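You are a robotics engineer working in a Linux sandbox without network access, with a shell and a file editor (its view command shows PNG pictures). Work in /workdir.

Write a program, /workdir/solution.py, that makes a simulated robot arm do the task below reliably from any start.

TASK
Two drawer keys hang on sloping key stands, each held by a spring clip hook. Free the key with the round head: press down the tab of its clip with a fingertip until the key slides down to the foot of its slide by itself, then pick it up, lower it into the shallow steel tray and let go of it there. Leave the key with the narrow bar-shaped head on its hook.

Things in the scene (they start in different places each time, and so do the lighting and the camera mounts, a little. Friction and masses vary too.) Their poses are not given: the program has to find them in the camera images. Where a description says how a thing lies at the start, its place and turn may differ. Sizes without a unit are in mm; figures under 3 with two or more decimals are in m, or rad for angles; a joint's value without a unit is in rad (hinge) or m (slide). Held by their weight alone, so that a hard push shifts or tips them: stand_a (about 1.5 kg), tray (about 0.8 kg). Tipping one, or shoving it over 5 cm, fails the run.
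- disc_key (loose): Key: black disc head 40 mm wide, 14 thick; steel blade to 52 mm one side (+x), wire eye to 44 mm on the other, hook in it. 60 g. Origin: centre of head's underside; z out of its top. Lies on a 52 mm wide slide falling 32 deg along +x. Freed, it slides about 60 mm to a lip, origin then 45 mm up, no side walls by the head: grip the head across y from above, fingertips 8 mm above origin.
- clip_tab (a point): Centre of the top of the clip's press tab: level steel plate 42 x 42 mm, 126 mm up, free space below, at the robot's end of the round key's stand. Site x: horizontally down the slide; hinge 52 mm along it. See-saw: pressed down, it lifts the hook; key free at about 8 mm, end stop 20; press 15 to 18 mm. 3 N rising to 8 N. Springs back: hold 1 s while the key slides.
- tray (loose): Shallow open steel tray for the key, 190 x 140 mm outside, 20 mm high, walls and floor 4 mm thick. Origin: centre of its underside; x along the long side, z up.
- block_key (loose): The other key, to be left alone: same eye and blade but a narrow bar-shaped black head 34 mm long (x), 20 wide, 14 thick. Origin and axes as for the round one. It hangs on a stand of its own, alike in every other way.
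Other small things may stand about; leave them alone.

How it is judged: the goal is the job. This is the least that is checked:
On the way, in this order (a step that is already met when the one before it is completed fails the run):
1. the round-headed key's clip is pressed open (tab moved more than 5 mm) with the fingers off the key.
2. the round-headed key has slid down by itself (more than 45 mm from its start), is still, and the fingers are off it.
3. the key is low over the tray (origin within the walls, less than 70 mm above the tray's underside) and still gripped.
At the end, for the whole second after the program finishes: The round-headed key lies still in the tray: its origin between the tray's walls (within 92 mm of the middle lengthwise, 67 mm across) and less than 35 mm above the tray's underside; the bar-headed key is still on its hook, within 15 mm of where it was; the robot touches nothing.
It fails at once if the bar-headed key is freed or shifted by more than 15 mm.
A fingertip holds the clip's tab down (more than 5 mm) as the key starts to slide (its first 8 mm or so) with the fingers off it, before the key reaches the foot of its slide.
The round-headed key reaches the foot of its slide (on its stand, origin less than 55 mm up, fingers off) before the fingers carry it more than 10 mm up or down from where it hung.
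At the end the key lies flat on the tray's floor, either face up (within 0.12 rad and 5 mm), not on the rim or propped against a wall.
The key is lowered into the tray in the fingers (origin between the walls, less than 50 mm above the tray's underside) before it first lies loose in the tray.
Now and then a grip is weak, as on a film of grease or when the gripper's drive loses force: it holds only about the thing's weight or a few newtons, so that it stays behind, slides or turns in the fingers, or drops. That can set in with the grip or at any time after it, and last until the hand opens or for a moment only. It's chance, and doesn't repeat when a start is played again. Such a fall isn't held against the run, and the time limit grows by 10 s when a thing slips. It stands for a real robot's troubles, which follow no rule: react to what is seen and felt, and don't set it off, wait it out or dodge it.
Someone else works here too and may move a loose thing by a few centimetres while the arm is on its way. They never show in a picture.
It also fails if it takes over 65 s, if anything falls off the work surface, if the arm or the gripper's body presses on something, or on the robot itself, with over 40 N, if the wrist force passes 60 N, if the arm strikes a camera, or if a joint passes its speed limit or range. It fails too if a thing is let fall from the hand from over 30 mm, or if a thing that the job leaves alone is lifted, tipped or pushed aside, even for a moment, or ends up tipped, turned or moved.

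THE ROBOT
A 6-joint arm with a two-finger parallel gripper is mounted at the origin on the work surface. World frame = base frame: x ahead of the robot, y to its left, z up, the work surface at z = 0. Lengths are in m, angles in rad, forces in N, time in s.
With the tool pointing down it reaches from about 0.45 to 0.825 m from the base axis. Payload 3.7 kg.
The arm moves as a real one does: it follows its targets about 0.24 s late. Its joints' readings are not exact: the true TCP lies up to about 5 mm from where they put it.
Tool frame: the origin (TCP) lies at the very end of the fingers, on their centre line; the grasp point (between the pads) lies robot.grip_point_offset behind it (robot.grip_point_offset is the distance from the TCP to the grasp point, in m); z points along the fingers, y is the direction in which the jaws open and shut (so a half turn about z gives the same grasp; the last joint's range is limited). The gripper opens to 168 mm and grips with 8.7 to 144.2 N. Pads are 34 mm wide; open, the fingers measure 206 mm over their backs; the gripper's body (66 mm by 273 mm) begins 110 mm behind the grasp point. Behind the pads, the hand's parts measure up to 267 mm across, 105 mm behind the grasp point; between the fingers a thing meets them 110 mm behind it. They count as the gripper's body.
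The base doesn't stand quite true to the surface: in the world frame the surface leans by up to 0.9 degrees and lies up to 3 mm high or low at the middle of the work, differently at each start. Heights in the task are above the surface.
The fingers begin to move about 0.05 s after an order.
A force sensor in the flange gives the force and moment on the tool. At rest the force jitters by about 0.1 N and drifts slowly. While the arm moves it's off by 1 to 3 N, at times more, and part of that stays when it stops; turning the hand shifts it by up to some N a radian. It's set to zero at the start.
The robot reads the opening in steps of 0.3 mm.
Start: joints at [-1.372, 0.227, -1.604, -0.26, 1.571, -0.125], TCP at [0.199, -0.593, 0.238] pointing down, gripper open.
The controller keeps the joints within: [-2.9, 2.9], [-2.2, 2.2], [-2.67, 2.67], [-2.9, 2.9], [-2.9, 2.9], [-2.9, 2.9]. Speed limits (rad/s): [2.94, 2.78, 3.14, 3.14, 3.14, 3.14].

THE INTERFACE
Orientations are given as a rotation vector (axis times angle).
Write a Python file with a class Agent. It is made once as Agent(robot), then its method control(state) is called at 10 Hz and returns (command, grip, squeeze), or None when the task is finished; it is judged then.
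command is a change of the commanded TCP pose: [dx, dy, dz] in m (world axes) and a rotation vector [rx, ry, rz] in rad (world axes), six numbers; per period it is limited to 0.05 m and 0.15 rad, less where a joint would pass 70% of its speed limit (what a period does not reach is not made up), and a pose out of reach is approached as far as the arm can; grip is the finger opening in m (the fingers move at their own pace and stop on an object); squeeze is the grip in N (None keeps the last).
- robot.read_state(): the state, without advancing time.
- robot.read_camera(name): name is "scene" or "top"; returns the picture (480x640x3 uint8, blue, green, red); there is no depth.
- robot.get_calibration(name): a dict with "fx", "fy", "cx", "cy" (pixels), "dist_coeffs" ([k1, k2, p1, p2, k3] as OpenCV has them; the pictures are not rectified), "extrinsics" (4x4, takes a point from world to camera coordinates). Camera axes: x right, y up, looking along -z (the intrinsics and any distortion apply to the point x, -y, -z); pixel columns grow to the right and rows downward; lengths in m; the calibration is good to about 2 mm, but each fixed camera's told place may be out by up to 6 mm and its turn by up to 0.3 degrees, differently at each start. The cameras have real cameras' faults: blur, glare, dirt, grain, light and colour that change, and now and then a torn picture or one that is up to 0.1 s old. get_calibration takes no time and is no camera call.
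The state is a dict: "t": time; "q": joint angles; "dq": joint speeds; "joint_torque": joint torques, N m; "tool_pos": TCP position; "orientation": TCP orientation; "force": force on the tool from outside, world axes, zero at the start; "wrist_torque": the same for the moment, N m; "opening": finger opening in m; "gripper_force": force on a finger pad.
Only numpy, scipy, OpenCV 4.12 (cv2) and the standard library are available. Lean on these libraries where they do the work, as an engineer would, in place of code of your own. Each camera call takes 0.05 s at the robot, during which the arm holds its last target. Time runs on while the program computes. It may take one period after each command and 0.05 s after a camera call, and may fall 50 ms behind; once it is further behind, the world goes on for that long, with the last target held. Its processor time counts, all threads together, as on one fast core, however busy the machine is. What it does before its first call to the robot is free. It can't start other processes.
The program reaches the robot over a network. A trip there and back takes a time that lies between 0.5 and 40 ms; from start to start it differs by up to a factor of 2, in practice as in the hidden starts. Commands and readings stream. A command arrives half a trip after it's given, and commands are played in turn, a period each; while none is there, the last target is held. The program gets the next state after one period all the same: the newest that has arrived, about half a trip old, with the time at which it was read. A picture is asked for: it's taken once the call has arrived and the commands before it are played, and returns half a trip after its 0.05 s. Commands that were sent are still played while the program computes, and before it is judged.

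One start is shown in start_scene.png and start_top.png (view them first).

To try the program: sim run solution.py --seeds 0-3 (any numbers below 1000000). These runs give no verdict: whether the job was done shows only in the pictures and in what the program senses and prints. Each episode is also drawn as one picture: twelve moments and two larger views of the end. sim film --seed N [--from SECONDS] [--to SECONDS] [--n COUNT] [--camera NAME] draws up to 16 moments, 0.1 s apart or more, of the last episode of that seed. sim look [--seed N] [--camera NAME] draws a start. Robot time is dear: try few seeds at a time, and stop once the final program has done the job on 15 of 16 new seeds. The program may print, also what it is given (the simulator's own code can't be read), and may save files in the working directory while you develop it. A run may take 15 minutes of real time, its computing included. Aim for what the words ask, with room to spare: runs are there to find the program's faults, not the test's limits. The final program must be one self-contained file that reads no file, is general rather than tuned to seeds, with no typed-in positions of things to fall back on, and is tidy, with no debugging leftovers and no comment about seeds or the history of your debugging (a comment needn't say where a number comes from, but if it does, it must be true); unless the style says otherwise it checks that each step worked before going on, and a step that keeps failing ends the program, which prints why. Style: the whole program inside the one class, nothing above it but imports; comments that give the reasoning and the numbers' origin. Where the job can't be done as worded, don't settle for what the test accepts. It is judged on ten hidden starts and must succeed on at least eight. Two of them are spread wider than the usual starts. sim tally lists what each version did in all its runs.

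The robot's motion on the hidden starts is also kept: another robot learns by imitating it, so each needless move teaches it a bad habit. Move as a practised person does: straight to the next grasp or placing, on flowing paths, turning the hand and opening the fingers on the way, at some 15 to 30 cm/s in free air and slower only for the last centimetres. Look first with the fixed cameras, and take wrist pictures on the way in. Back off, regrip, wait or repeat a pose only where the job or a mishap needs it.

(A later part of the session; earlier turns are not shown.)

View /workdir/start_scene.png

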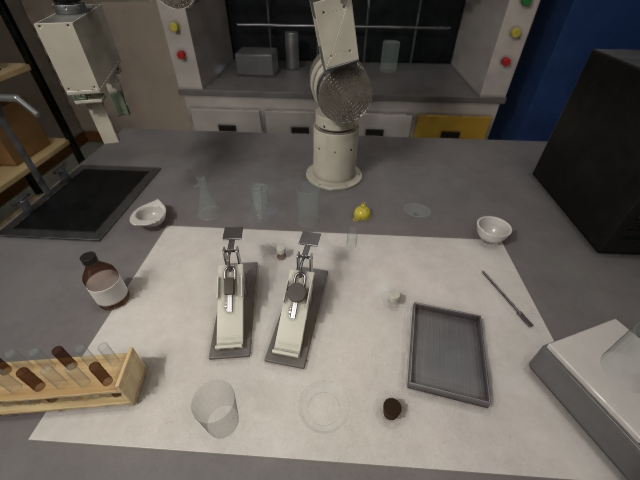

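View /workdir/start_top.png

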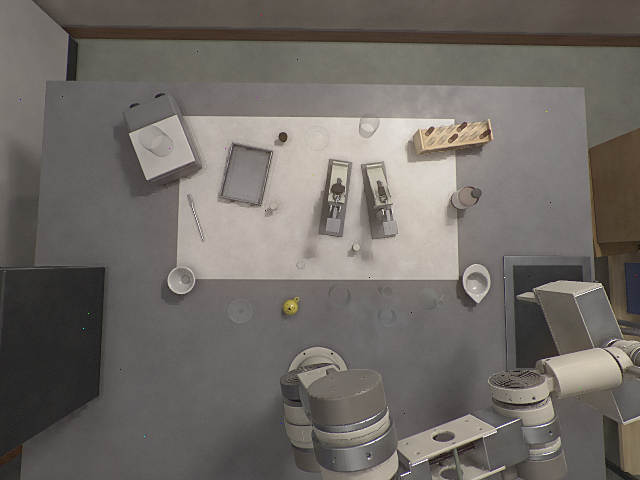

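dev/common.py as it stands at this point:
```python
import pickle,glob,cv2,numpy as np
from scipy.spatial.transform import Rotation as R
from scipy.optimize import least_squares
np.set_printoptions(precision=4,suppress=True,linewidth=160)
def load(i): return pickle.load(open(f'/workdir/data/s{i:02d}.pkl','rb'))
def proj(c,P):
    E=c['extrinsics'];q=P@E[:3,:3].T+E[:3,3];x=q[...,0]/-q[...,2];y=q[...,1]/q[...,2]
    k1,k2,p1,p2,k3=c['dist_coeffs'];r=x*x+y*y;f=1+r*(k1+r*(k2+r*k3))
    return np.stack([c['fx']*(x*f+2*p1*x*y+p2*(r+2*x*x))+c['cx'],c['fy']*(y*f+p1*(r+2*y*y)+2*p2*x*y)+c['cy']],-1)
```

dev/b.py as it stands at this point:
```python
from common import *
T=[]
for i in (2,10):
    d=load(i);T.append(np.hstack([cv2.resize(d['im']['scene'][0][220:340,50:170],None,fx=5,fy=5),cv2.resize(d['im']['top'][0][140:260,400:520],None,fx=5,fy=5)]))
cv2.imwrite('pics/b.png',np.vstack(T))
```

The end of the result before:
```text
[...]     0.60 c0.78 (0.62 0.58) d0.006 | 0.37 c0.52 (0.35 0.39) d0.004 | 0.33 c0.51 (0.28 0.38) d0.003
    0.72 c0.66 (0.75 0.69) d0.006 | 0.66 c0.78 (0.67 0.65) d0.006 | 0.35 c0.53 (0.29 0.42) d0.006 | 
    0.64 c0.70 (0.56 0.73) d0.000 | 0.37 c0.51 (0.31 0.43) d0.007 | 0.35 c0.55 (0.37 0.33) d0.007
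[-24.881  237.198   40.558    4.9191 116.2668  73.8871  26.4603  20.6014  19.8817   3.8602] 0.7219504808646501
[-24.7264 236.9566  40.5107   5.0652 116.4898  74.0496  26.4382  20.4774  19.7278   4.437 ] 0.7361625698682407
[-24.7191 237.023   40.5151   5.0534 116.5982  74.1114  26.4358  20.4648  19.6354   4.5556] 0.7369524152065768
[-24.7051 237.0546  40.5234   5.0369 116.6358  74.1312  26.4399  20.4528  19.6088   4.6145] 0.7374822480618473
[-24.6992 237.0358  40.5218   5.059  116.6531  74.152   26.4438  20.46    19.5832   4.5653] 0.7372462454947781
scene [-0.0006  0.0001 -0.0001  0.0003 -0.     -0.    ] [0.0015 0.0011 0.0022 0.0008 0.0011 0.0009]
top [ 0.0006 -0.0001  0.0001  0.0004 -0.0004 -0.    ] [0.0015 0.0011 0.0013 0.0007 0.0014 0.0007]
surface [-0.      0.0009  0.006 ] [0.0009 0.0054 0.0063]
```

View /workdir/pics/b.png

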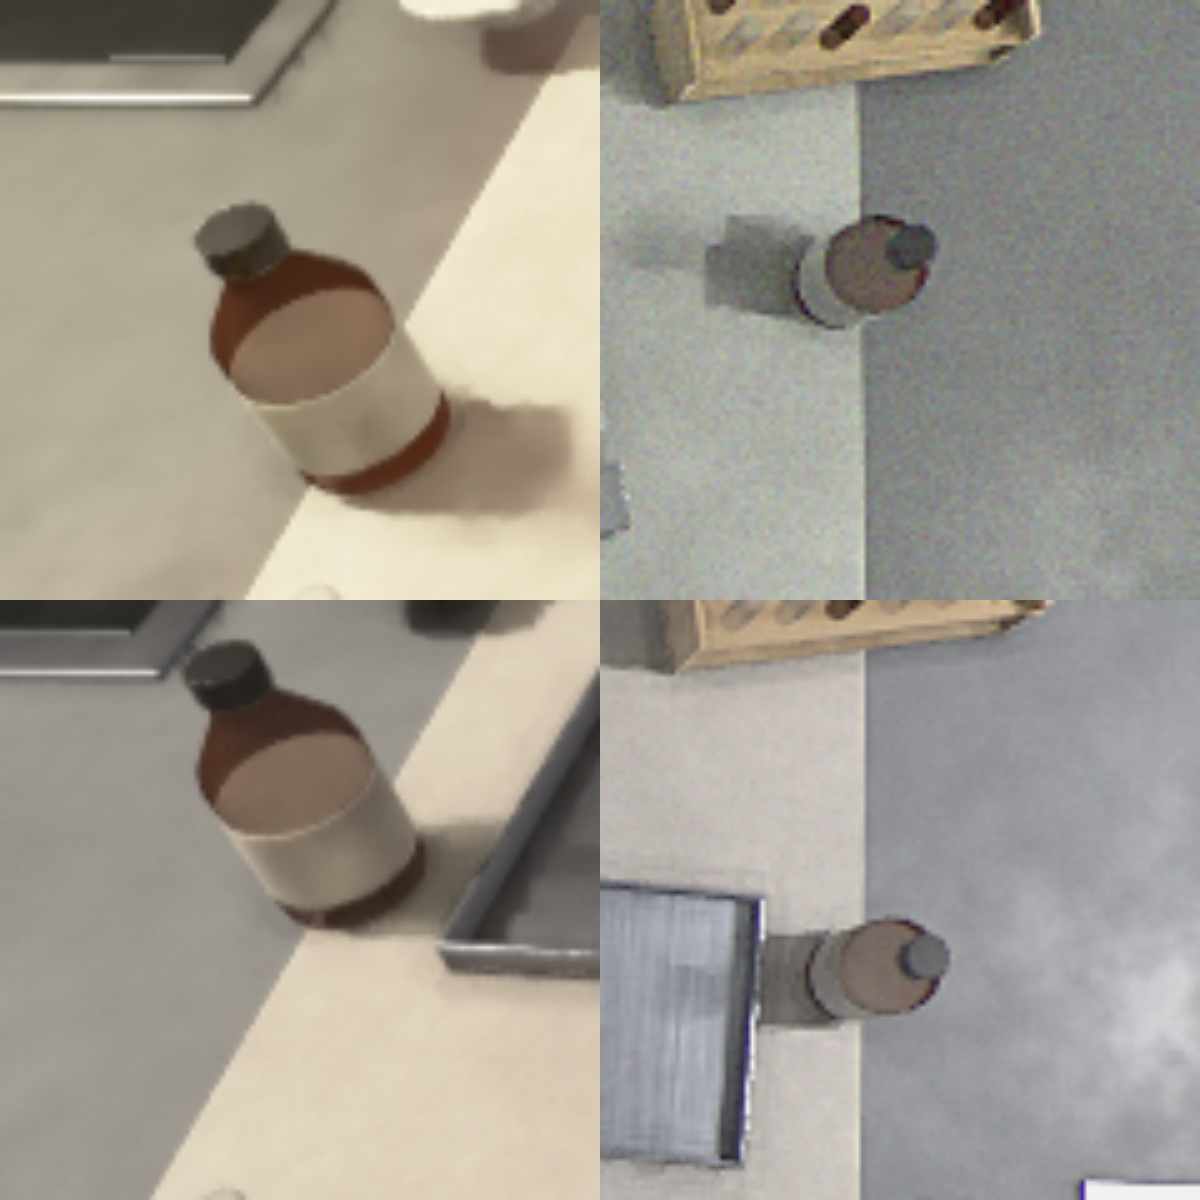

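```bash
cd /workdir; ls . dev; cat > dev/b.py <<'E'
from common import *
VS=pickle.load(open('data/fits.pkl','rb'))
for i,s,t in ((2,(236,230),(914,245)),(10,(223,62),(927,357))):
    d=load(i);s=(np.array(s)+.5)/5-.5+[50,220];t=(np.array(t)-[600,0]+.5)/5-.5+[400,140]
    r=least_squares(lambda P:np.r_[proj(d['cal']['scene'],P)-s,proj(d['cal']['top'],P)-t],[.6,0,0]);print(r.x,r.fun,VS[i][0]['tray'])
X,Y=np.meshgrid(np.arange(1,.15,-.003),np.arange(.7,-.7,-.003),indexing='ij');T=[]
for i in range(12):
    d=load(i);T.append(cv2.remap(d['im']['top'][0],proj(d['cal']['top'],np.dstack([X,Y,0*X+.13])).astype('f4'),None,1))
    for k,l in(('tray',0),('a',.2)):
        x,y,a=VS[i][0][k];C=np.array([[.033+l,.137],[l-.033,.137],[l-.033,-.137],[l+.033,-.137]])@np.array([[np.cos(a),np.sin(a)],[-np.sin(a),np.cos(a)]])+[x,y]
        cv2.polylines(T[-1],[np.c_[(.7-C[:,1])/.003,(1-C[:,0])/.003].astype('i4')],True,(0,0,255))
cv2.imwrite('pics/b.png',np.vstack([np.hstack(T[i:i+3]) for i in(0,3,6,9)]))
E
python3 dev/b.py
```

View /workdir/pics/b.png

```text
.:
data
dev
pics
start_scene.png
start_top.png

dev:
b.py
common.py
crop.py
grab.py
hand.py
m.py
shape.py
tri.py
vis.py
vis2.py
[ 0.6251 -0.4513  0.1337] [-1.3382 -0.0782 -2.1652  1.1047] [ 0.5446  0.3518 -0.142 ]
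[ 0.5365 -0.4646  0.1343] [-0.382   0.0058 -0.583   0.2861] [ 0.5029 -0.3057 -0.0662]
```

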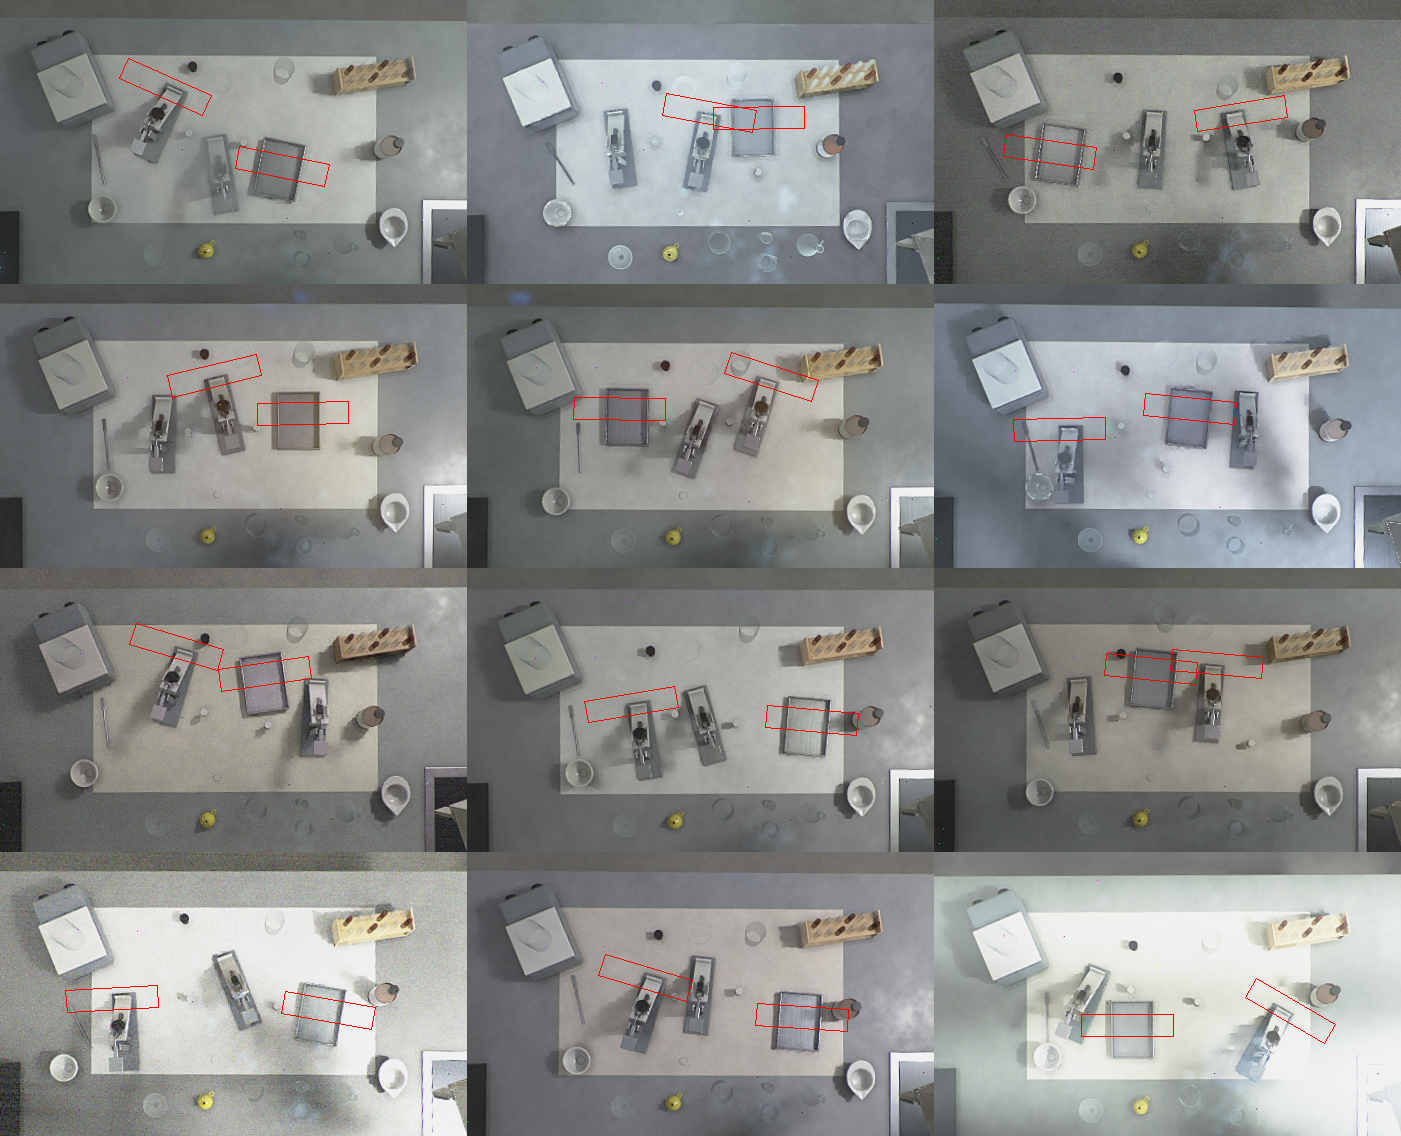

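```bash
cd /workdir; cat > solution.py <<'E'
import cv2
import numpy as np
from scipy.spatial.transform import Rotation


class Agent:
    """Frees the round-headed key from its clip and lays it in the tray.

    Things are found by fitting their 3-D outlines to edges in the two fixed
    cameras. The job is a generator that yields one command per period.
    Lengths are in m. A frame is a pair (rotation matrix, origin). A stand's
    frame lies on the surface under its tab's centre, x down the slide.
    """

    PERIOD = 0.1
    CAMERAS = ("scene", "top")
    UP = np.array([0.0, 0.0, 1.0])

    # From the task's description.
    SLOPE = np.radians(32)
    TAB_HEIGHT = 0.126
    PRESS_DEPTH = 0.0165                # middle of the 15 to 18 mm asked for
    SLIDE_TRAVEL = 0.060
    HEAD_RADIUS, HEAD_THICK = 0.020, 0.014
    TRAY_INSIDE = np.array([0.091, 0.066])      # half sizes
    TRAY_FLOOR = 0.004
    PAD_HALF, FINGER_THICK = 0.017, 0.019
    BODY_HALF = np.array([0.033, 0.137])

    # Measured in pictures: the hanging key's origin in its stand's frame.
    KEY_HUNG = np.array([0.1166, 0.0, 0.0742])

    # Chosen.
    SPEED, ACCEL, TURN_RATE = 0.28, 0.6, 0.9
    SQUEEZE = 30.0                      # 50 times the key's weight
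    TIP_GAP = 0.003                     # fingertips over what the key lies on
    PICK_OPENING = 0.064                # 12 mm of room each side of the head
    RELEASE_OPENING = 0.052

    def __init__(self, robot):
        self.robot = robot
        self.state = None
        self.lens = {name: self.make_lens(robot.get_calibration(name)) for name in self.CAMERAS}
        # Everything estimated from pictures. Cameras: error of place and turn.
        # Surface: height and two slopes. Hand: where it is seen less where the
        # joints put it. Things, added when found: x, y, yaw.
        self.est = {"scene": np.zeros(6), "top": np.zeros(6),
                    "surface": np.zeros(3), "hand": np.zeros(2)}
        self.hand_dz = 0.0              # the hand's height error, found by touch
        # Spreads about zero, roughly half the stated bounds. The hand's is
        # wider, as it also takes up what is left of the cameras' error.
        camera_spread = [0.003] * 3 + [0.0025] * 3
        self.spread = {"scene": camera_spread, "top": camera_spread,
                       "surface": [0.002, 0.007, 0.007], "hand": [0.005] * 2}
        self.models = self.make_models()
        self.key_bed = None             # frame of the plane the key lies on
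        self.first_views = None
        self.tall_things = None
        self.pos = self.rot = self.grip = None      # as last commanded
        self.speed = 0.0
        self.squeeze = self.SQUEEZE
        self.steps = self.job()

    def control(self, state):
        self.state = state
        try:
            return next(self.steps, None)
        except RuntimeError as reason:
            print(f"Stopped: {reason}")
            return None

    # ------------------------------------------------------------------ job

    def job(self):
        self.pos = np.array(self.state["tool_pos"])
        self.rot = Rotation.from_rotvec(self.state["orientation"])
        self.survey()
        yield from self.free_key()
        for _ in range(5):
            if (yield from self.pick()) and (yield from self.place()):
                print("The round-headed key lies in the tray.")
                return
            yield from self.find_lost_key()
        raise RuntimeError("the key did not reach the tray in five tries")

    def free_key(self):
        """Press the tab with the shut fingers until the key is seen at the foot."""
        self.grip = 0.0
        for attempt in range(3):
            tab, rot = self.press_pose()
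            yield from self.travel([*self.round_base(tab + 0.09 * self.UP), tab + 0.035 * self.UP],
                                   rot, end_speed=0.07)
            if self.has_moved("stand", self.look("scene")):
                tab, rot = self.press_pose()
                yield from self.travel([tab + 0.03 * self.UP], rot)
            touch = yield from self.feel_down(tab[2], force=1.8, speed=0.025)
            if touch is None:
                print("The fingers did not meet the tab.")
                yield from self.travel([tab + 0.06 * self.UP])
                continue
            self.hand_dz += tab[2] - touch
            depth = self.PRESS_DEPTH + 0.0015 * attempt
            # The spring gives at most 8 N; much more is the end stop.
            yield from self.travel([[*self.pos[:2], touch - depth]], speed=0.04,
                                   stop=lambda: self.push() > 14)
            yield from self.hold(0.9)   # with the pictures below, over the 1 s asked for
            views = self.look("scene", count=3)
            self.sight_hand(views)
            if self.find_key_on_slide(views) and self.est["key"][0] > 0.8 * self.SLIDE_TRAVEL:
                return
            print("The key has not slid down.")
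            yield from self.travel([tab + 0.04 * self.UP], speed=0.1)
        raise RuntimeError("the key did not slide down in three presses")

    def press_pose(self):
        """As the tab tips it bears on the fingers' front edge: put that at its centre."""
        tab = self.to_world(self.frame("stand"), [-self.PAD_HALF, 0, self.TAB_HEIGHT])
        return self.to_arm(tab), self.hand_rotation(self.est["stand"][2], 0.0)

    def pick(self):
        """Grip the key's head across its y. True if it is between the pads."""
        axes, origin = self.frame("key")
        slope = np.arcsin(-axes[2, 0])
        yaw = np.arctan2(axes[1, 0], axes[0, 0])
        # Leaning with the slope lets the flat fingertips cover more of the head's
        # thin rim. Up to 20 degrees the body stays well above the clips.
        lean = min(slope, np.radians(20))
        while lean > 0 and self.stretch(origin, self.hand_rotation(yaw, lean)) > 0.635:
            lean -= 0.02
        self.skew = slope - lean
        rot = self.hand_rotation(yaw, lean)
        grasp = self.to_arm(origin + self.tip_height() * axes[:, 2])
        back = -rot.apply(self.UP)
        # Rise first, far enough for the tab to spring back and to clear the hinge.
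        height = self.frame("stand")[1][2] + self.TAB_HEIGHT + 0.04
        over = grasp + back * (height - grasp[2]) / back[2]
        way = [over]
        if np.linalg.norm(np.cross(self.pos - grasp, back)) < 0.03:
            way = []
        elif self.pos[2] < height - 0.01:
            way = [[*self.pos[:2], height], over]
        yield from self.travel([*way, grasp + 0.03 * back], rot, end_speed=0.06,
                               grip=self.PICK_OPENING)
        self.tare()
        if not (yield from self.travel([grasp], speed=0.06, stop=lambda: self.push() > 6)):
            yield from self.travel([self.state["tool_pos"] + 0.002 * back])
        yield from self.hold(0.2)
        for _ in range(3):
            yield from self.close_fingers()
            if not 0.047 < self.state["opening"] < 0.056:
                break
            # That is the 52 mm slide: the head is a little higher.
            self.grip = self.PICK_OPENING
            yield from self.hold(0.2)
            yield from self.travel([self.pos + 0.003 * axes[:, 2]])
            yield from self.hold(0.2)
        if not self.holding():
            print("The fingers missed the key's head.")
        return self.holding()

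    def tip_height(self):
        """TCP over the key's underside that leaves TIP_GAP under the fingers' low edge."""
        return self.TIP_GAP + self.PAD_HALF * abs(np.sin(self.skew))

    def close_fingers(self):
        self.grip, self.squeeze = 0.0, self.SQUEEZE
        yield from self.hold(0.2)
        for _ in range(10):
            before = self.state["opening"]
            yield from self.hold(self.PERIOD)
            if abs(self.state["opening"] - before) < 0.001:
                return

    def holding(self):
        return 0.032 < self.state["opening"] < 0.046

    def place(self):
        """Carry the key over, set it on the tray's floor and let go. True if it lies there."""
        def lost():
            return not self.holding()

        self.has_moved("tray", self.look("scene"))
        spot, rot = self.place_pose()
        height = self.carry_height(spot)
        way = [[*self.pos[:2], height], [*spot[:2], height], spot + 0.04 * self.UP]
        yield from self.travel(way, rot, end_speed=0.07, stop=lost)
        if self.holding() and self.has_moved("tray", self.look("scene")):
            spot, rot = self.place_pose()
            yield from self.travel([spot + 0.035 * self.UP], rot, stop=lost)
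        if lost():
            print("The key slipped from the fingers.")
            return False
        yield from self.feel_down(spot[2], force=2.5, speed=0.02)
        yield self.command(np.array([*self.pos[:2], self.state["tool_pos"][2]]), self.rot)
        self.grip = self.RELEASE_OPENING
        yield from self.hold(0.3)
        yield from self.travel([self.pos + 0.09 * self.UP])
        yield from self.hold(0.2)
        return True

    def place_pose(self):
        """The hand's pose that lays the key flat in the tray.

        It takes the least turn and shift from the middle that keep key and
        fingers off the walls and the wide body, which comes down to about the
        clips' height, away from tall things.
        """
        tray = self.frame("tray")
        across = self.rot.apply([0, 1, 0])
        yaw_now = np.arctan2(across[0], -across[1])
        finger = self.RELEASE_OPENING / 2 + self.FINGER_THICK
        extent = np.array([[x, side * y, 0] for side in (-1, 1) for x, y in
                           ((0.052, 0.007), (-0.044, 0.012), (0.02, finger), (-0.024, finger))])
        clips = [[x, y, self.TAB_HEIGHT] for x in np.arange(-0.021, 0.09, 0.01) for y in (-0.021, 0.021)]
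        tall = np.vstack([self.tall_things] + [self.to_world(self.frame(name), clips)
                                               for name in ("stand", "other")])
        tall = tall[np.linalg.norm((tall - tray[1])[:, :2], axis=1) < 0.24]
        shifts = np.array([[x, y, self.TRAY_FLOOR] for x in np.linspace(-0.024, 0.024, 5)
                           for y in (-0.006, 0.0, 0.006)])
        spots = self.to_world(tray, shifts) + self.tip_height() * self.UP
        choices = []
        for yaw in np.radians(np.arange(-90, 91, 6)):
            rot = self.hand_rotation(yaw, -self.skew)
            turned = extent @ self.yaw_matrix(yaw - self.est["tray"][2]).T
            wall_gap = (self.TRAY_INSIDE - abs(shifts[:, None] + turned)[..., :2]).min(axis=(1, 2))
            body = spots - 0.125 * rot.apply(self.UP)
            outside = abs((tall - body[:, None]) @ self.yaw_matrix(yaw))[..., :2] - self.BODY_HALF
            body_gap = outside.max(axis=2).min(axis=1, initial=1.0)
            cost = (abs(yaw - yaw_now) + 4 * np.linalg.norm(shifts[:, :2], axis=1)
                    + 100 * np.maximum(0.017 - wall_gap, 0) + 100 * np.maximum(0.018 - body_gap, 0))
            choices.append((cost.min(), yaw, spots[cost.argmin()]))
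        _, yaw, spot = min(choices, key=lambda choice: choice[0])
        return self.to_arm(spot), self.hand_rotation(yaw, -self.skew)

    def carry_height(self, goal):
        """High enough for the key to pass over the parts of the stands on the way."""
        along = np.arange(-0.02, 0.24, 0.02)
        ridge = np.c_[along, 0 * along, np.interp(along, [0.08, 0.23], [0.135, 0.03])]
        ridge = np.vstack([self.to_world(self.frame(name), ridge) for name in ("stand", "other")])
        way = np.linspace(self.pos[:2], goal[:2], 40)
        near = np.linalg.norm(ridge[:, None, :2] - way, axis=2).min(axis=1) < 0.075
        return ridge[near, 2].max(initial=0.07) + 0.045

    def find_lost_key(self):
        raise RuntimeError("lost")
        yield

    # --------------------------------------------------------------- motion

    def command(self, pos, rot):
        change = np.r_[pos - self.pos, (rot * self.rot.inv()).as_rotvec()]
        self.speed = np.linalg.norm(change[:3]) / self.PERIOD
        self.pos, self.rot = pos, rot
        return change, self.grip, self.squeeze

    def hold(self, seconds):
        for _ in range(round(seconds / self.PERIOD)):
            yield self.command(self.pos, self.rot)

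    def travel(self, points, rot=None, speed=SPEED, end_speed=0.0, grip=None, stop=None):
        """One flowing move past the points. False if stop() cut it short.

        The hand turns, and the fingers open, only once it has left its start.
        """
        path = self.rounded(np.array([self.pos, *points], float))
        legs = np.linalg.norm(np.diff(path, axis=0), axis=1) + 1e-9
        arc = np.r_[0, np.cumsum(legs)]
        start = self.rot
        turn = np.zeros(3) if rot is None else (rot * start.inv()).as_rotvec()
        share = np.clip((arc / arc[-1] - 0.1) / 0.8, 0, 1)
        share = share * share * (3 - 2 * share)
        # The fastest speeds that the bends, the turning and the acceleration allow.
        bend = np.linalg.norm(np.diff(np.diff(path, axis=0) / legs[:, None], axis=0), axis=1) / legs[1:]
        limit = np.r_[self.speed, np.sqrt(1.5 * self.ACCEL / (bend + 1e-9)), end_speed].clip(max=speed)
        limit = np.minimum(limit, self.TURN_RATE / (np.linalg.norm(turn) * np.gradient(share, arc) + 1e-9))
        pace = np.sqrt((limit ** 2 + 2 * self.ACCEL * abs(arc[:, None] - arc)).min(axis=1))
        times = np.r_[0, np.cumsum(2 * legs / (pace[1:] + pace[:-1]))]
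        for t in np.linspace(0, times[-1], int(np.ceil(times[-1] / self.PERIOD)) + 1)[1:]:
            if stop is not None and stop():
                return False
            if grip is not None and np.interp(t, times, arc) >= min(0.07, arc[-1] / 2):
                self.grip = grip
            yield self.command(np.array([np.interp(t, times, axis) for axis in path.T]),
                               Rotation.from_rotvec(np.interp(t, times, share) * turn) * start)
        self.speed = end_speed
        return True

    @staticmethod
    def rounded(corners):
        """Evenly spaced points on a polyline whose corners are cut by parabolas."""
        path = [corners[0]]
        u = np.linspace(0, 1, 60)[:, None]
        for i in range(1, len(corners) - 1):
            ends = []
            for j in (i - 1, i + 1):
                leg = corners[j] - corners[i]
                most = 0.7 if j in (0, len(corners) - 1) else 0.5
                ends.append(corners[i] + leg * min(most, 0.06 / (np.linalg.norm(leg) + 1e-9)))
            path.extend((1 - u) ** 2 * ends[0] + 2 * u * (1 - u) * corners[i] + u ** 2 * ends[1])
        path = np.array(path + [corners[-1]])
        arc = np.r_[0, np.cumsum(np.linalg.norm(np.diff(path, axis=0), axis=1))]
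        return np.stack([np.interp(np.linspace(0, arc[-1], 150), arc, axis) for axis in path.T], axis=1)

    def round_base(self, goal):
        """Way points to the goal: straight, but bowed out where that passes too near the base."""
        radii = np.linalg.norm([self.pos[:2], goal[:2]], axis=1)
        middle = (self.pos + goal) / 2 * [1, 1, 0]
        bow = middle * max(min(radii.mean(), 0.47) / np.linalg.norm(middle) - 1, 0)
        return [self.pos + u * (goal - self.pos) + 4 * u * (1 - u) * bow for u in np.arange(1, 9) / 8]

    def tare(self):
        self.rest_force = self.state["force"][2]

    def push(self):
        """Upward force on the hand since the last tare."""
        return self.state["force"][2] - self.rest_force

    def feel_down(self, expected, force, speed):
        """Go down, slowly near the expected height; return the height of first touch or None."""
        readings = []
        heights = [self.state["tool_pos"][2]]
        felt = 0
        while self.pos[2] > expected - 0.022:
            pace = np.clip(3 * (self.pos[2] - expected - 0.004), speed, 0.07)
            yield self.command(self.pos - pace * self.PERIOD * self.UP, self.rot)
            heights.append(self.state["tool_pos"][2])
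            # The sensor's zero wanders, so take it while still surely in free air.
            if heights[-1] > expected + 0.012 or not readings:
                readings.append(self.state["force"][2])
                self.rest_force = np.median(readings[-5:])
            # A light touch must last two readings to be told from jitter.
            felt = felt + 1 if self.push() > force else 0
            if felt == 2 or self.push() > force + 4:
                return (heights[-felt] + heights[-felt - 1]) / 2
        return None

    @staticmethod
    def hand_rotation(yaw, lean):
        """Fingers down, jaws across the heading yaw, wrist leaning along that heading."""
        return Rotation.from_euler("ZYX", [yaw, lean, np.pi])

    @staticmethod
    def stretch(pos, rot):
        """Distance from shoulder to fourth joint for a pose; the straight arm gives 0.66.

        The link lengths come from a fit of the arm's TCP readings to its joints.
        """
        fingers = rot.apply([0, 0, 1])
        wrist = pos - 0.3134 * fingers
        heading = np.arctan2(wrist[1], wrist[0]) - np.arcsin(0.078 / np.hypot(*wrist[:2]))
        outward = np.array([np.cos(heading), np.sin(heading), 0])
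        lean = np.arctan2(-fingers @ outward, -fingers[2])
        return np.hypot(wrist @ outward - 0.2302 * np.cos(lean), wrist[2] + 0.2302 * np.sin(lean) - 0.3096)

    def to_arm(self, point):
        """The position to command for the TCP to be at a point seen in the pictures."""
        return point - [*self.est["hand"], self.hand_dz]

    # ------------------------------------------------------- finding things

    def survey(self):
        """Find both stands and the tray, and tell the round head from the bar."""
        for _ in range(3):
            views = self.look(*self.CAMERAS, count=3)
            if self.find_stands(views) and self.find_tray(views):
                self.first_views = views
                self.tall_things = self.find_tall_things(views)
                return
        raise RuntimeError("could not make out the two stands, their keys and the tray")

    def find_stands(self, views):
        # Search all that the arm reaches; the tabs are at the robot's end.
        poses = self.search("stand", views, (0.5, 0.0), (0.27, 0.55), np.radians(np.arange(-64, 65, 4)), 8)
        ranked = self.rank("stand", views, poses)
        first = ranked[0][1]
        # A second fit along the same slide is the same stand.
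        apart = [(score, pose) for score, pose in ranked
                 if (abs(np.r_[(pose - first)[:2], 0] @ self.yaw_matrix(first[2]))[:2] > [0.25, 0.07]).any()]
        if not apart or apart[0][0] < 0.4:
            return False
        self.est["stand"], self.est["other"] = first, apart[0][1]
        stands = ["stand", "other"]
        # The same shapes in two views also tell the cameras' errors and the surface's lean.
        free = [*stands, *self.CAMERAS, "surface"]
        self.fit(views, {name: self.models["stand"] for name in stands}, free, (5, 4, 3, 2))
        roundness = [self.score(views, name, self.models["hung disc"])
                     - self.score(views, name, self.models["hung bar"]) for name in stands]
        if roundness[1] > roundness[0]:
            self.est["stand"], self.est["other"] = self.est["other"], self.est["stand"]
        self.fit(views, {"stand": self.models["stand"] + self.models["hung disc"],
                         "other": self.models["stand"] + self.models["hung bar"]}, free, (3, 2, 2))
        return abs(roundness[0] - roundness[1]) > 0.15 and max(roundness) > 0

    def find_tray(self, views):
        poses = self.search("tray", views, (0.58, 0.0), (0.27, 0.55), np.radians(np.arange(-90, 90, 5)), 5)
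        score, self.est["tray"] = self.rank("tray", views, poses)[0]
        self.centre_tray(views)
        return score > 0.35

    def centre_tray(self, views):
        """A wall's shadow can draw the fit a centimetre aside, so try starts all round."""
        pose, fits = self.est["tray"], []
        for shift in ((0, 0, 0), (0.01, 0, 0), (-0.01, 0, 0), (0, 0.01, 0), (0, -0.01, 0)):
            self.est["tray"] = pose + shift
            fits.append((self.fit(views, {"tray": self.models["tray"]}, ["tray"], (3, 2)), self.est["tray"]))
        self.est["tray"] = max(fits, key=lambda fit: fit[0])[1]

    def has_moved(self, name, views):
        """Check that a thing is where it was; if it isn't, update its pose."""
        old = self.est[name]
        for confirming in (False, True):
            if confirming:              # one picture alone may be torn
                views = self.look("scene", count=3)
            self.est[name] = old
            stayed = self.score(views, name, self.models[name])
            poses = self.search(name, views, old[:2], (0.08, 0.08), old[2] + np.radians(np.arange(-20, 21, 5)), 2)
            score, pose = self.rank(name, views, poses)[0]
            if score < max(stayed + 0.08, 0.3) or np.linalg.norm((pose - old) * [1, 1, 0.1]) < 0.004:
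                self.est[name] = old
                return False
        self.est[name] = pose
        if name == "tray":
            self.centre_tray(views)
        print(f"The {name} is now seen {1000 * np.linalg.norm((self.est[name] - old)[:2]):.0f} mm away.")
        return True

    def find_tall_things(self, views):
        """Points at the clips' height where both cameras see something other than plain bench."""
        cell, half = 0.005, np.array([0.33, 0.33])
        tray = self.frame("tray")
        plane = (tray[0], tray[1] + self.TAB_HEIGHT * self.UP)
        solid = True
        for camera, picture in views.items():
            flat = self.rectify(camera, picture, plane, -half, half, cell).clip(1, 255)
            solid = solid & (abs(np.log(flat / cv2.medianBlur(flat.astype(np.uint8), 25))) > 0.2)
        solid = cv2.morphologyEx(solid.astype(np.uint8), cv2.MORPH_OPEN, np.ones((3, 3), np.uint8))
        points = np.argwhere(solid) * cell - half
        points = points[(abs(points) > self.TRAY_INSIDE + 0.02).any(axis=1)]
        return self.to_world(plane, np.c_[points, np.zeros(len(points))])

    def sight_hand(self, views):
        """See the resting fingers in the same camera as the key, so that its errors cancel."""

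    def find_key_on_slide(self, views):
        """Look for the round head along its slide; the key's x is then how far it has slid."""
        stand = self.frame("stand")
        self.key_bed = (stand[0] @ self.pitch_matrix(self.SLOPE), self.to_world(stand, self.KEY_HUNG))
        poses = [np.array([x, 0.0, 0.0]) for x in np.arange(0, 0.08, 0.012)]
        score, self.est["key"] = self.rank("key", views, poses)[0]
        self.est["key"][2] = 0.0
        return score > 0.45

    # ------------------------------------------------------ outline fitting

    def make_models(self):
        """Outlines, each a list of parts, later parts hiding earlier ones.

        The stand's base plate and the slide's length were measured in pictures.
        """
        slide = (self.pitch_matrix(self.SLOPE), self.KEY_HUNG)
        angles = np.arange(24) * np.pi / 12
        ring = np.c_[np.cos(angles), np.sin(angles), 0 * angles]
        disc = {"points": ring * self.HEAD_RADIUS + self.HEAD_THICK * self.UP, "normals": ring,
                "up": self.UP, "depth": self.HEAD_THICK, "shade": 1, "hides": True}
        floor = self.plate(-self.TRAY_INSIDE[0], *self.TRAY_INSIDE, 0.020, 0.016, 0)
        return {
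            "stand": [self.plate(-0.0247, 0.237, 0.0405, 0.005, 0.005, 1),
                      self.placed(self.plate(-0.045, 0.120, 0.0264, 0.0, 0.0, -1, sides=(0, 2)), slide),
                      self.plate(-0.0207, 0.0207, 0.0207, self.TAB_HEIGHT, 0.004, 0)],
            "hung disc": [self.placed(disc, slide)],
            "hung bar": [self.placed(self.plate(-0.017, 0.017, 0.010, 0.014, 0.014, 1), slide)],
            "key": [disc],
            "tray": [self.plate(-0.095, 0.095, 0.070, 0.020, 0.020, 1),
                     dict(floor, normals=-floor["normals"], hides=False)],
        }

    def plate(self, x0, x1, half_width, top, depth, shade, sides=range(4)):
        """A box's top outline. shade: 1 darker than what surrounds it, -1 lighter, 0 either."""
        corners = np.array([[x0, -half_width, top], [x1, -half_width, top],
                            [x1, half_width, top], [x0, half_width, top]])
        points, normals = [], []
        for i in sides:
            side = corners[(i + 1) % 4] - corners[i]
            length = np.linalg.norm(side)
            for u in np.linspace(0, 1, int(length / 0.007) + 3)[1:-1]:
                points.append(corners[i] + u * side)
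                normals.append(np.cross(side, self.UP) / length)
        return {"points": np.array(points), "normals": np.array(normals),
                "up": self.UP, "depth": depth, "shade": shade, "hides": True}

    def placed(self, part, frame):
        return dict(part, points=self.to_world(frame, part["points"]),
                    normals=part["normals"] @ frame[0].T, up=frame[0] @ part["up"])

    def silhouette(self, camera, parts, frame):
        """Outline points that the camera sees, their tangents and shades, in the thing's frame."""
        eye = (self.lens[camera]["eye"] - frame[1]) @ frame[0]
        hulls, rows = [], []
        for part in reversed(parts):
            top = part["points"]
            bottom = top - part["depth"] * part["up"]
            # Where a side faces the camera, the outline runs along its lower edge.
            facing = ((eye - top) * part["normals"]).sum(axis=1) > 0
            points = np.where(facing[:, None], bottom, top)
            seen = np.ones(len(points), bool)
            pixels = self.project(camera, frame, np.vstack([points, top, bottom])).astype(np.float32)
            for hull in hulls:
                seen &= [cv2.pointPolygonTest(hull, pixel, True) < -1.5 for pixel in pixels[:len(top)].tolist()]
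            if part["hides"]:
                hulls.append(cv2.convexHull(pixels))
            rows.append(np.c_[points, np.cross(part["up"], part["normals"]),
                              np.full(len(top), part["shade"])][seen])
        rows = np.vstack(rows)
        return rows[:, :3], rows[:, 3:6], rows[:, 6]

    def match_edges(self, camera, picture, parts, frame, reach):
        """For each outline point, the best edge within reach pixels across the outline.

        Returns the points, their pixels, outward directions, edge offsets and weights.
        """
        points, tangents, shades = self.silhouette(camera, parts, frame)
        pixels = self.project(camera, frame, points)
        along = self.project(camera, frame, points + 0.001 * tangents) - pixels
        along /= np.linalg.norm(along, axis=1, keepdims=True)
        across = np.c_[-along[:, 1], along[:, 0]]
        offsets = np.arange(-reach - 0.5, reach + 0.51, 0.25)
        line = pixels[:, None] + across[:, None] * offsets[:, None]
        profile = 1 + sum(cv2.remap(picture, (line + k * along[:, None]).astype(np.float32), None,
                                    cv2.INTER_CUBIC, borderMode=cv2.BORDER_REPLICATE) for k in (-1, 0, 1))
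        # Relative contrast over one pixel, so that the exposure doesn't matter.
        rise = (profile[:, 4:] - profile[:, :-4]) / (profile.mean(axis=1, keepdims=True) + 30)
        rise = np.where(shades[:, None] == 0, abs(rise), rise * shades[:, None]).clip(0)
        peaks = rise[:, 1:-1] * (rise[:, 1:-1] >= np.maximum(rise[:, 2:], rise[:, :-2]))
        offsets = offsets[3:-3]
        best = (peaks * np.exp(-(offsets / reach) ** 2)).argmax(axis=1)
        contrast = peaks[np.arange(len(best)), best]
        return points, pixels, across, offsets[best], contrast ** 2 / (contrast ** 2 + 0.05 ** 2)

    def score(self, views, name, parts):
        """The share of an outline that lies on edges."""
        matches = [self.match_edges(camera, picture, parts, self.frame(name), 2)
                   for camera, picture in views.items()]
        return np.mean([np.mean(weights * np.exp(-offsets ** 2)) for *_, offsets, weights in matches])

    def fit(self, views, outlines, free, reaches):
        """Adjust the estimates named in free to put the outlines on edges; returns the score.

        Each round matches edges anew and takes one robust Gauss-Newton step.
        """
        prior = np.concatenate([self.spread.get(name, [10.0] * 3) for name in free]) ** -2.0
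        for reach in reaches:
            matches = [(camera, name, *self.match_edges(camera, picture, parts, self.frame(name), reach))
                       for name, parts in outlines.items() for camera, picture in views.items()]
            offsets, weights = (np.concatenate([match[i] for match in matches]) for i in (-2, -1))
            slopes = []
            for values in (self.est[name] for name in free):
                for i in range(len(values)):
                    values[i] += 1e-6
                    slopes.append(np.concatenate([
                        ((self.project(camera, self.frame(name), points) - pixels) * across).sum(axis=1)
                        for camera, name, points, pixels, across, *_ in matches]) / 1e-6)
                    values[i] -= 1e-6
            slopes = np.array(slopes)
            now = np.concatenate([self.est[name] for name in free])
            misses = offsets
            for _ in range(4):
                weighted = slopes * weights / (1 + (4 * misses / reach) ** 2)
                # The damping holds still what an outline can't tell, like a disc's turn.
                step = np.linalg.solve(weighted @ slopes.T + np.diag(prior + 100), weighted @ offsets - prior * now)
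                misses = offsets - step @ slopes
            ends = np.cumsum([len(self.est[name]) for name in free])
            self.est.update(zip(free, np.split(now + step, ends)))
        return np.mean(weights * np.exp(-misses ** 2))

    def rank(self, name, views, poses):
        """Refine rough poses, in each camera on its own; returns (score, pose), best first."""
        ranked = []
        for pose in poses:
            scores, fitted = [], []
            for camera, picture in views.items():
                self.est[name] = pose.copy()
                scores.append(self.fit({camera: picture}, {name: self.models[name]}, [name], (5, 3, 2)))
                fitted.append(self.est[name])
            ranked.append((np.prod(scores) ** (1 / len(scores)), np.mean(fitted, axis=0)))
        return sorted(ranked, key=lambda entry: -entry[0])

    def search(self, name, views, centre, half, yaws, count):
        """Rough poses on the surface at which a thing's outline meets most edges."""
        cell, pad = 0.006, 42           # the padding holds the longest outline
        size = np.round(2 * np.array(half) / cell).astype(int)
        low = np.subtract(centre, half)
        layers = {}

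        def edge_directions(camera, level):
            """Unit brightness gradients on the level plane so many centimetres up."""
            if (camera, level) not in layers:
                flat = self.rectify(camera, cv2.GaussianBlur(views[camera], (5, 5), 0.8),
                                    (np.eye(3), level * 0.01 * self.UP),
                                    low - pad * cell, low + (size + pad) * cell, cell)
                slope = np.array(np.gradient(cv2.GaussianBlur(np.log(flat + 12), (0, 0), 0.5)))
                layers[camera, level] = slope / np.sqrt((slope ** 2).sum(axis=0) + 0.04 ** 2)
            return layers[camera, level]

        scores = np.zeros((len(yaws), *size), np.float32)
        for total, yaw in zip(scores, yaws):
            turn = self.yaw_matrix(yaw)
            for camera in views:
                points, tangents, shades = self.silhouette(camera, self.models[name], (turn, np.r_[centre, 0]))
                used = np.flatnonzero(shades)[::2]
                normals = np.cross(tangents[used], self.UP) @ turn.T
                normals *= (shades[used] / np.linalg.norm(normals, axis=1))[:, None]
                cells = np.round(points[used] @ turn.T / [cell, cell, 0.01]).astype(int) + [pad, pad, 0]
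                votes = np.zeros(size, np.float32)
                for (i, j, level), (nx, ny, _) in zip(cells.tolist(), normals.tolist()):
                    gx, gy = edge_directions(camera, level)[:, i:i + size[0], j:j + size[1]]
                    votes += np.maximum(gx * nx + gy * ny, 0)
                # The two cameras may disagree by a cell.
                total += (cv2.dilate(votes, np.ones((3, 3))) if camera == "top" else votes) / len(used)
        best, poses = scores.max(axis=0), []
        for _ in range(count):
            i, j = np.unravel_index(best.argmax(), best.shape)
            poses.append(np.array([low[0] + i * cell, low[1] + j * cell, yaws[scores[:, i, j].argmax()]]))
            best[max(i - 8, 0):i + 9, max(j - 6, 0):j + 7] = -1
        return poses

    # --------------------------------------------------- cameras and frames

    @staticmethod
    def make_lens(calibration):
        matrix = np.array([[calibration["fx"], 0, calibration["cx"]],
                           [0, calibration["fy"], calibration["cy"]], [0, 0, 1]])
        extrinsics = np.array(calibration["extrinsics"])
        return {"eye": np.linalg.inv(extrinsics)[:3, 3],
                "rays": matrix @ np.diag([1, -1, -1]) @ extrinsics[:3, :3],
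                "maps": cv2.initUndistortRectifyMap(matrix, np.array(calibration["dist_coeffs"], float),
                                                    None, matrix, (640, 480), cv2.CV_32FC1)}

    def look(self, *cameras, count=1):
        """Grey, undistorted pictures. The median of three drops a torn one."""
        views = {}
        for camera in cameras:
            shots = [cv2.transform(self.robot.read_camera(camera).astype(np.float32), np.full((1, 3), 1 / 3))
                     for _ in range(count)]
            grey = shots[0] if count == 1 else shots[0].clip(np.minimum(*shots[1:]), np.maximum(*shots[1:]))
            grey = cv2.remap(grey, *self.lens[camera]["maps"], cv2.INTER_CUBIC, borderMode=cv2.BORDER_REPLICATE)
            views[camera] = cv2.GaussianBlur(grey.clip(0), (5, 5), 0.6)
        return views

    def projection(self, camera, frame):
        """The 3 x 4 matrix from a frame's coordinates to pixels, with the camera's correction."""
        lens, error = self.lens[camera], self.est[camera]
        shifted = np.column_stack([frame[0], frame[1] - lens["eye"] + error[:3]])
        return lens["rays"] @ cv2.Rodrigues(error[3:])[0] @ shifted

    def project(self, camera, frame, points):
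        matrix = self.projection(camera, frame)
        pixels = points @ matrix[:, :3].T + matrix[:, 3]
        return pixels[:, :2] / pixels[:, 2:]

    def rectify(self, camera, picture, frame, low, high, cell):
        """The picture laid on a frame's xy plane: rows along x, columns along y."""
        rows, columns = np.round((high - low) / cell).astype(int).tolist()
        grid = np.array([[0, cell, low[0]], [cell, 0, low[1]], [0, 0, 0], [0, 0, 1]])
        return cv2.warpPerspective(picture, self.projection(camera, frame) @ grid, (columns, rows),
                                   flags=cv2.INTER_LINEAR | cv2.WARP_INVERSE_MAP, borderMode=cv2.BORDER_REPLICATE)

    def frame(self, name):
        if name == "hand":
            return (cv2.Rodrigues(np.array(self.state["orientation"]))[0],
                    self.state["tool_pos"] + np.array([*self.est["hand"], self.hand_dz]))
        if name == "surface":
            height, slope_x, slope_y = self.est["surface"]
            # The height is that at the middle of the arm's reach, about 0.6 m out.
            return cv2.Rodrigues(np.array([slope_y, -slope_x, 0.0]))[0], (height - 0.6 * slope_x) * self.UP
        bed = self.key_bed if name == "key" else self.frame("surface")
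        x, y, yaw = self.est[name]
        return bed[0] @ self.yaw_matrix(yaw), self.to_world(bed, [x, y, 0.0])

    @staticmethod
    def to_world(frame, points):
        return np.asarray(points) @ frame[0].T + frame[1]

    @staticmethod
    def yaw_matrix(angle):
        return cv2.Rodrigues(np.array([0.0, 0.0, angle]))[0]

    @staticmethod
    def pitch_matrix(angle):
        return cv2.Rodrigues(np.array([0.0, angle, 0.0]))[0]
E
cat > dev/off.py <<'E'
from common import *
import sys,time,itertools;sys.path.insert(0,'/workdir')
from solution import Agent
cv2.setNumThreads(1)
class Fake:
    def __init__(s,d): s.d=d;s.it={c:itertools.cycle(v) for c,v in d['im'].items()}
    def get_calibration(s,n): return s.d['cal'][n]
    def read_camera(s,n): return next(s.it[n])
def tile(a,c,im,name,model=None,hw=60,S=300):
    f=a.frame(name);u=a.project(c,f,a.silhouette(c,a.models[model or name],f)[0]);m=(u.max(0)+u.min(0))/2;k=S/2/hw
    im=cv2.remap(im,*a.lens[c]['maps'],cv2.INTER_CUBIC)
    im=cv2.warpAffine(im,np.array([[k,0,S/2-k*m[0]],[0,k,S/2-k*m[1]]]),(S,S),flags=cv2.INTER_CUBIC)
    for p in (u-m)*k+S/2: cv2.circle(im,tuple(np.round(p).astype(int)),1,(0,0,255),-1)
    return im,lambda P:np.round((a.project(c,(np.eye(3),np.zeros(3)),P)-m)*k+S/2).astype('i4')
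if __name__=='__main__':
    T=[]
    for i in range(14):
        d=load(i);a=Agent(Fake(d));t=time.time();a.survey();t1=time.time();a.skew=.21;a.rot=a.hand_rotation(a.est['stand'][2],.35)
        mv=[a.has_moved(n,a.look('scene')) for n in('stand','tray')];t2=time.time();p,r=a.place_pose()
        print(i,np.array([t1-t,(t2-t1)/2,time.time()-t2]),a.est['stand'],a.est['tray'],mv,(p-a.frame('tray')[1])[:2],r.as_euler('ZYX')[0].round(2))
        im,f=tile(a,'top',d['im']['top'][0],'tray',hw=75)
        for u in f(a.tall_things):cv2.circle(im,tuple(u),1,(255,0,0),-1)
        cv2.polylines(im,[f(p+r.apply([[.033,.137,-.12],[-.033,.137,-.12],[-.033,-.137,-.12],[.033,-.137,-.12]]))],True,(0,255,0))
        T.append(np.hstack([tile(a,'scene',d['im']['scene'][0],'tray',hw=65)[0],im]))
    T.append(0*T[0]);cv2.imwrite('pics/o.png',np.vstack([np.hstack(T[i:i+3]) for i in range(0,15,3)]))
E
OMP_NUM_THREADS=1 python3 dev/off.py
```

View /workdir/pics/o.png

```text
0 [0.7674 0.0372 0.006 ] [ 0.5556  0.2869 -0.4229] [ 0.4993 -0.1491 -0.1984] [False, False] [ 0. -0.] -0.94
1 [0.739  0.0375 0.0063] [ 0.4644  0.0099 -0.1866] [ 0.6479 -0.1754  0.0157] [False, False] [ 0. -0.] -0.21
2 [0.7567 0.0352 0.0034] [ 0.4595 -0.2528  0.1569] [ 0.5469  0.3524 -0.1472] [False, False] [-0.0237  0.0035] 0.1
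3 [0.724  0.0376 0.0078] [0.5288 0.0084 0.2366] [ 0.6108 -0.2092  0.0132] [False, False] [-0. -0.] 0.21
4 [0.752  0.0365 0.0057] [ 0.5291 -0.1535 -0.3025] [ 0.6263  0.2452 -0.0091] [False, False] [ 0. -0.] -0.21
5 [0.7227 0.0362 0.005 ] [0.3616 0.3203 0.012 ] [ 0.6256 -0.067  -0.1037] [False, False] [-0.     -0.0001] 0.0
6 [0.7332 0.0381 0.0057] [ 0.5705  0.2285 -0.2921] [ 0.6829 -0.0941  0.1434] [False, False] [ 0. -0.] -0.63
7 [0.741  0.035  0.0064] [0.391  0.1747 0.1597] [ 0.5408 -0.3485 -0.0851] [False, False] [-0.     -0.0001] 0.1
8 [0.737  0.0386 0.0056] [ 0.5115 -0.1306 -0.0864] [ 0.6984  0.0494 -0.1021] [False, False] [-0.0239  0.0024] -0.31
9 [0.7509 0.036  0.0056] [0.3566 0.3545 0.0486] [ 0.5243 -0.2857 -0.1673] [False, False] [ 0. -0.] 0.0
10 [0.7297 0.0381 0.0083] [ 0.4279  0.2204 -0.2855] [ 0.501  -0.3218 -0.0509] [False, False] [ 0.024  -0.0013] -1.26
11 [0.7235 0.0336 0.0055] [ 0.3477 -0.2714 -0.5204] [0.4857 0.1181 0.0081] [False, False] [-0.024  -0.0002] -0.52
12 [0.7327 0.0365 0.0059] [ 0.4378  0.191  -0.0033] [ 0.4756 -0.1985  0.0178] [False, False] [-0.  0.] 0.0
13 [0.7246 0.0349 0.0045] [ 0.4927  0.3459 -0.3251] [ 0.6447 -0.2318  0.1272] [False, False] [-0. -0.] -0.31
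```

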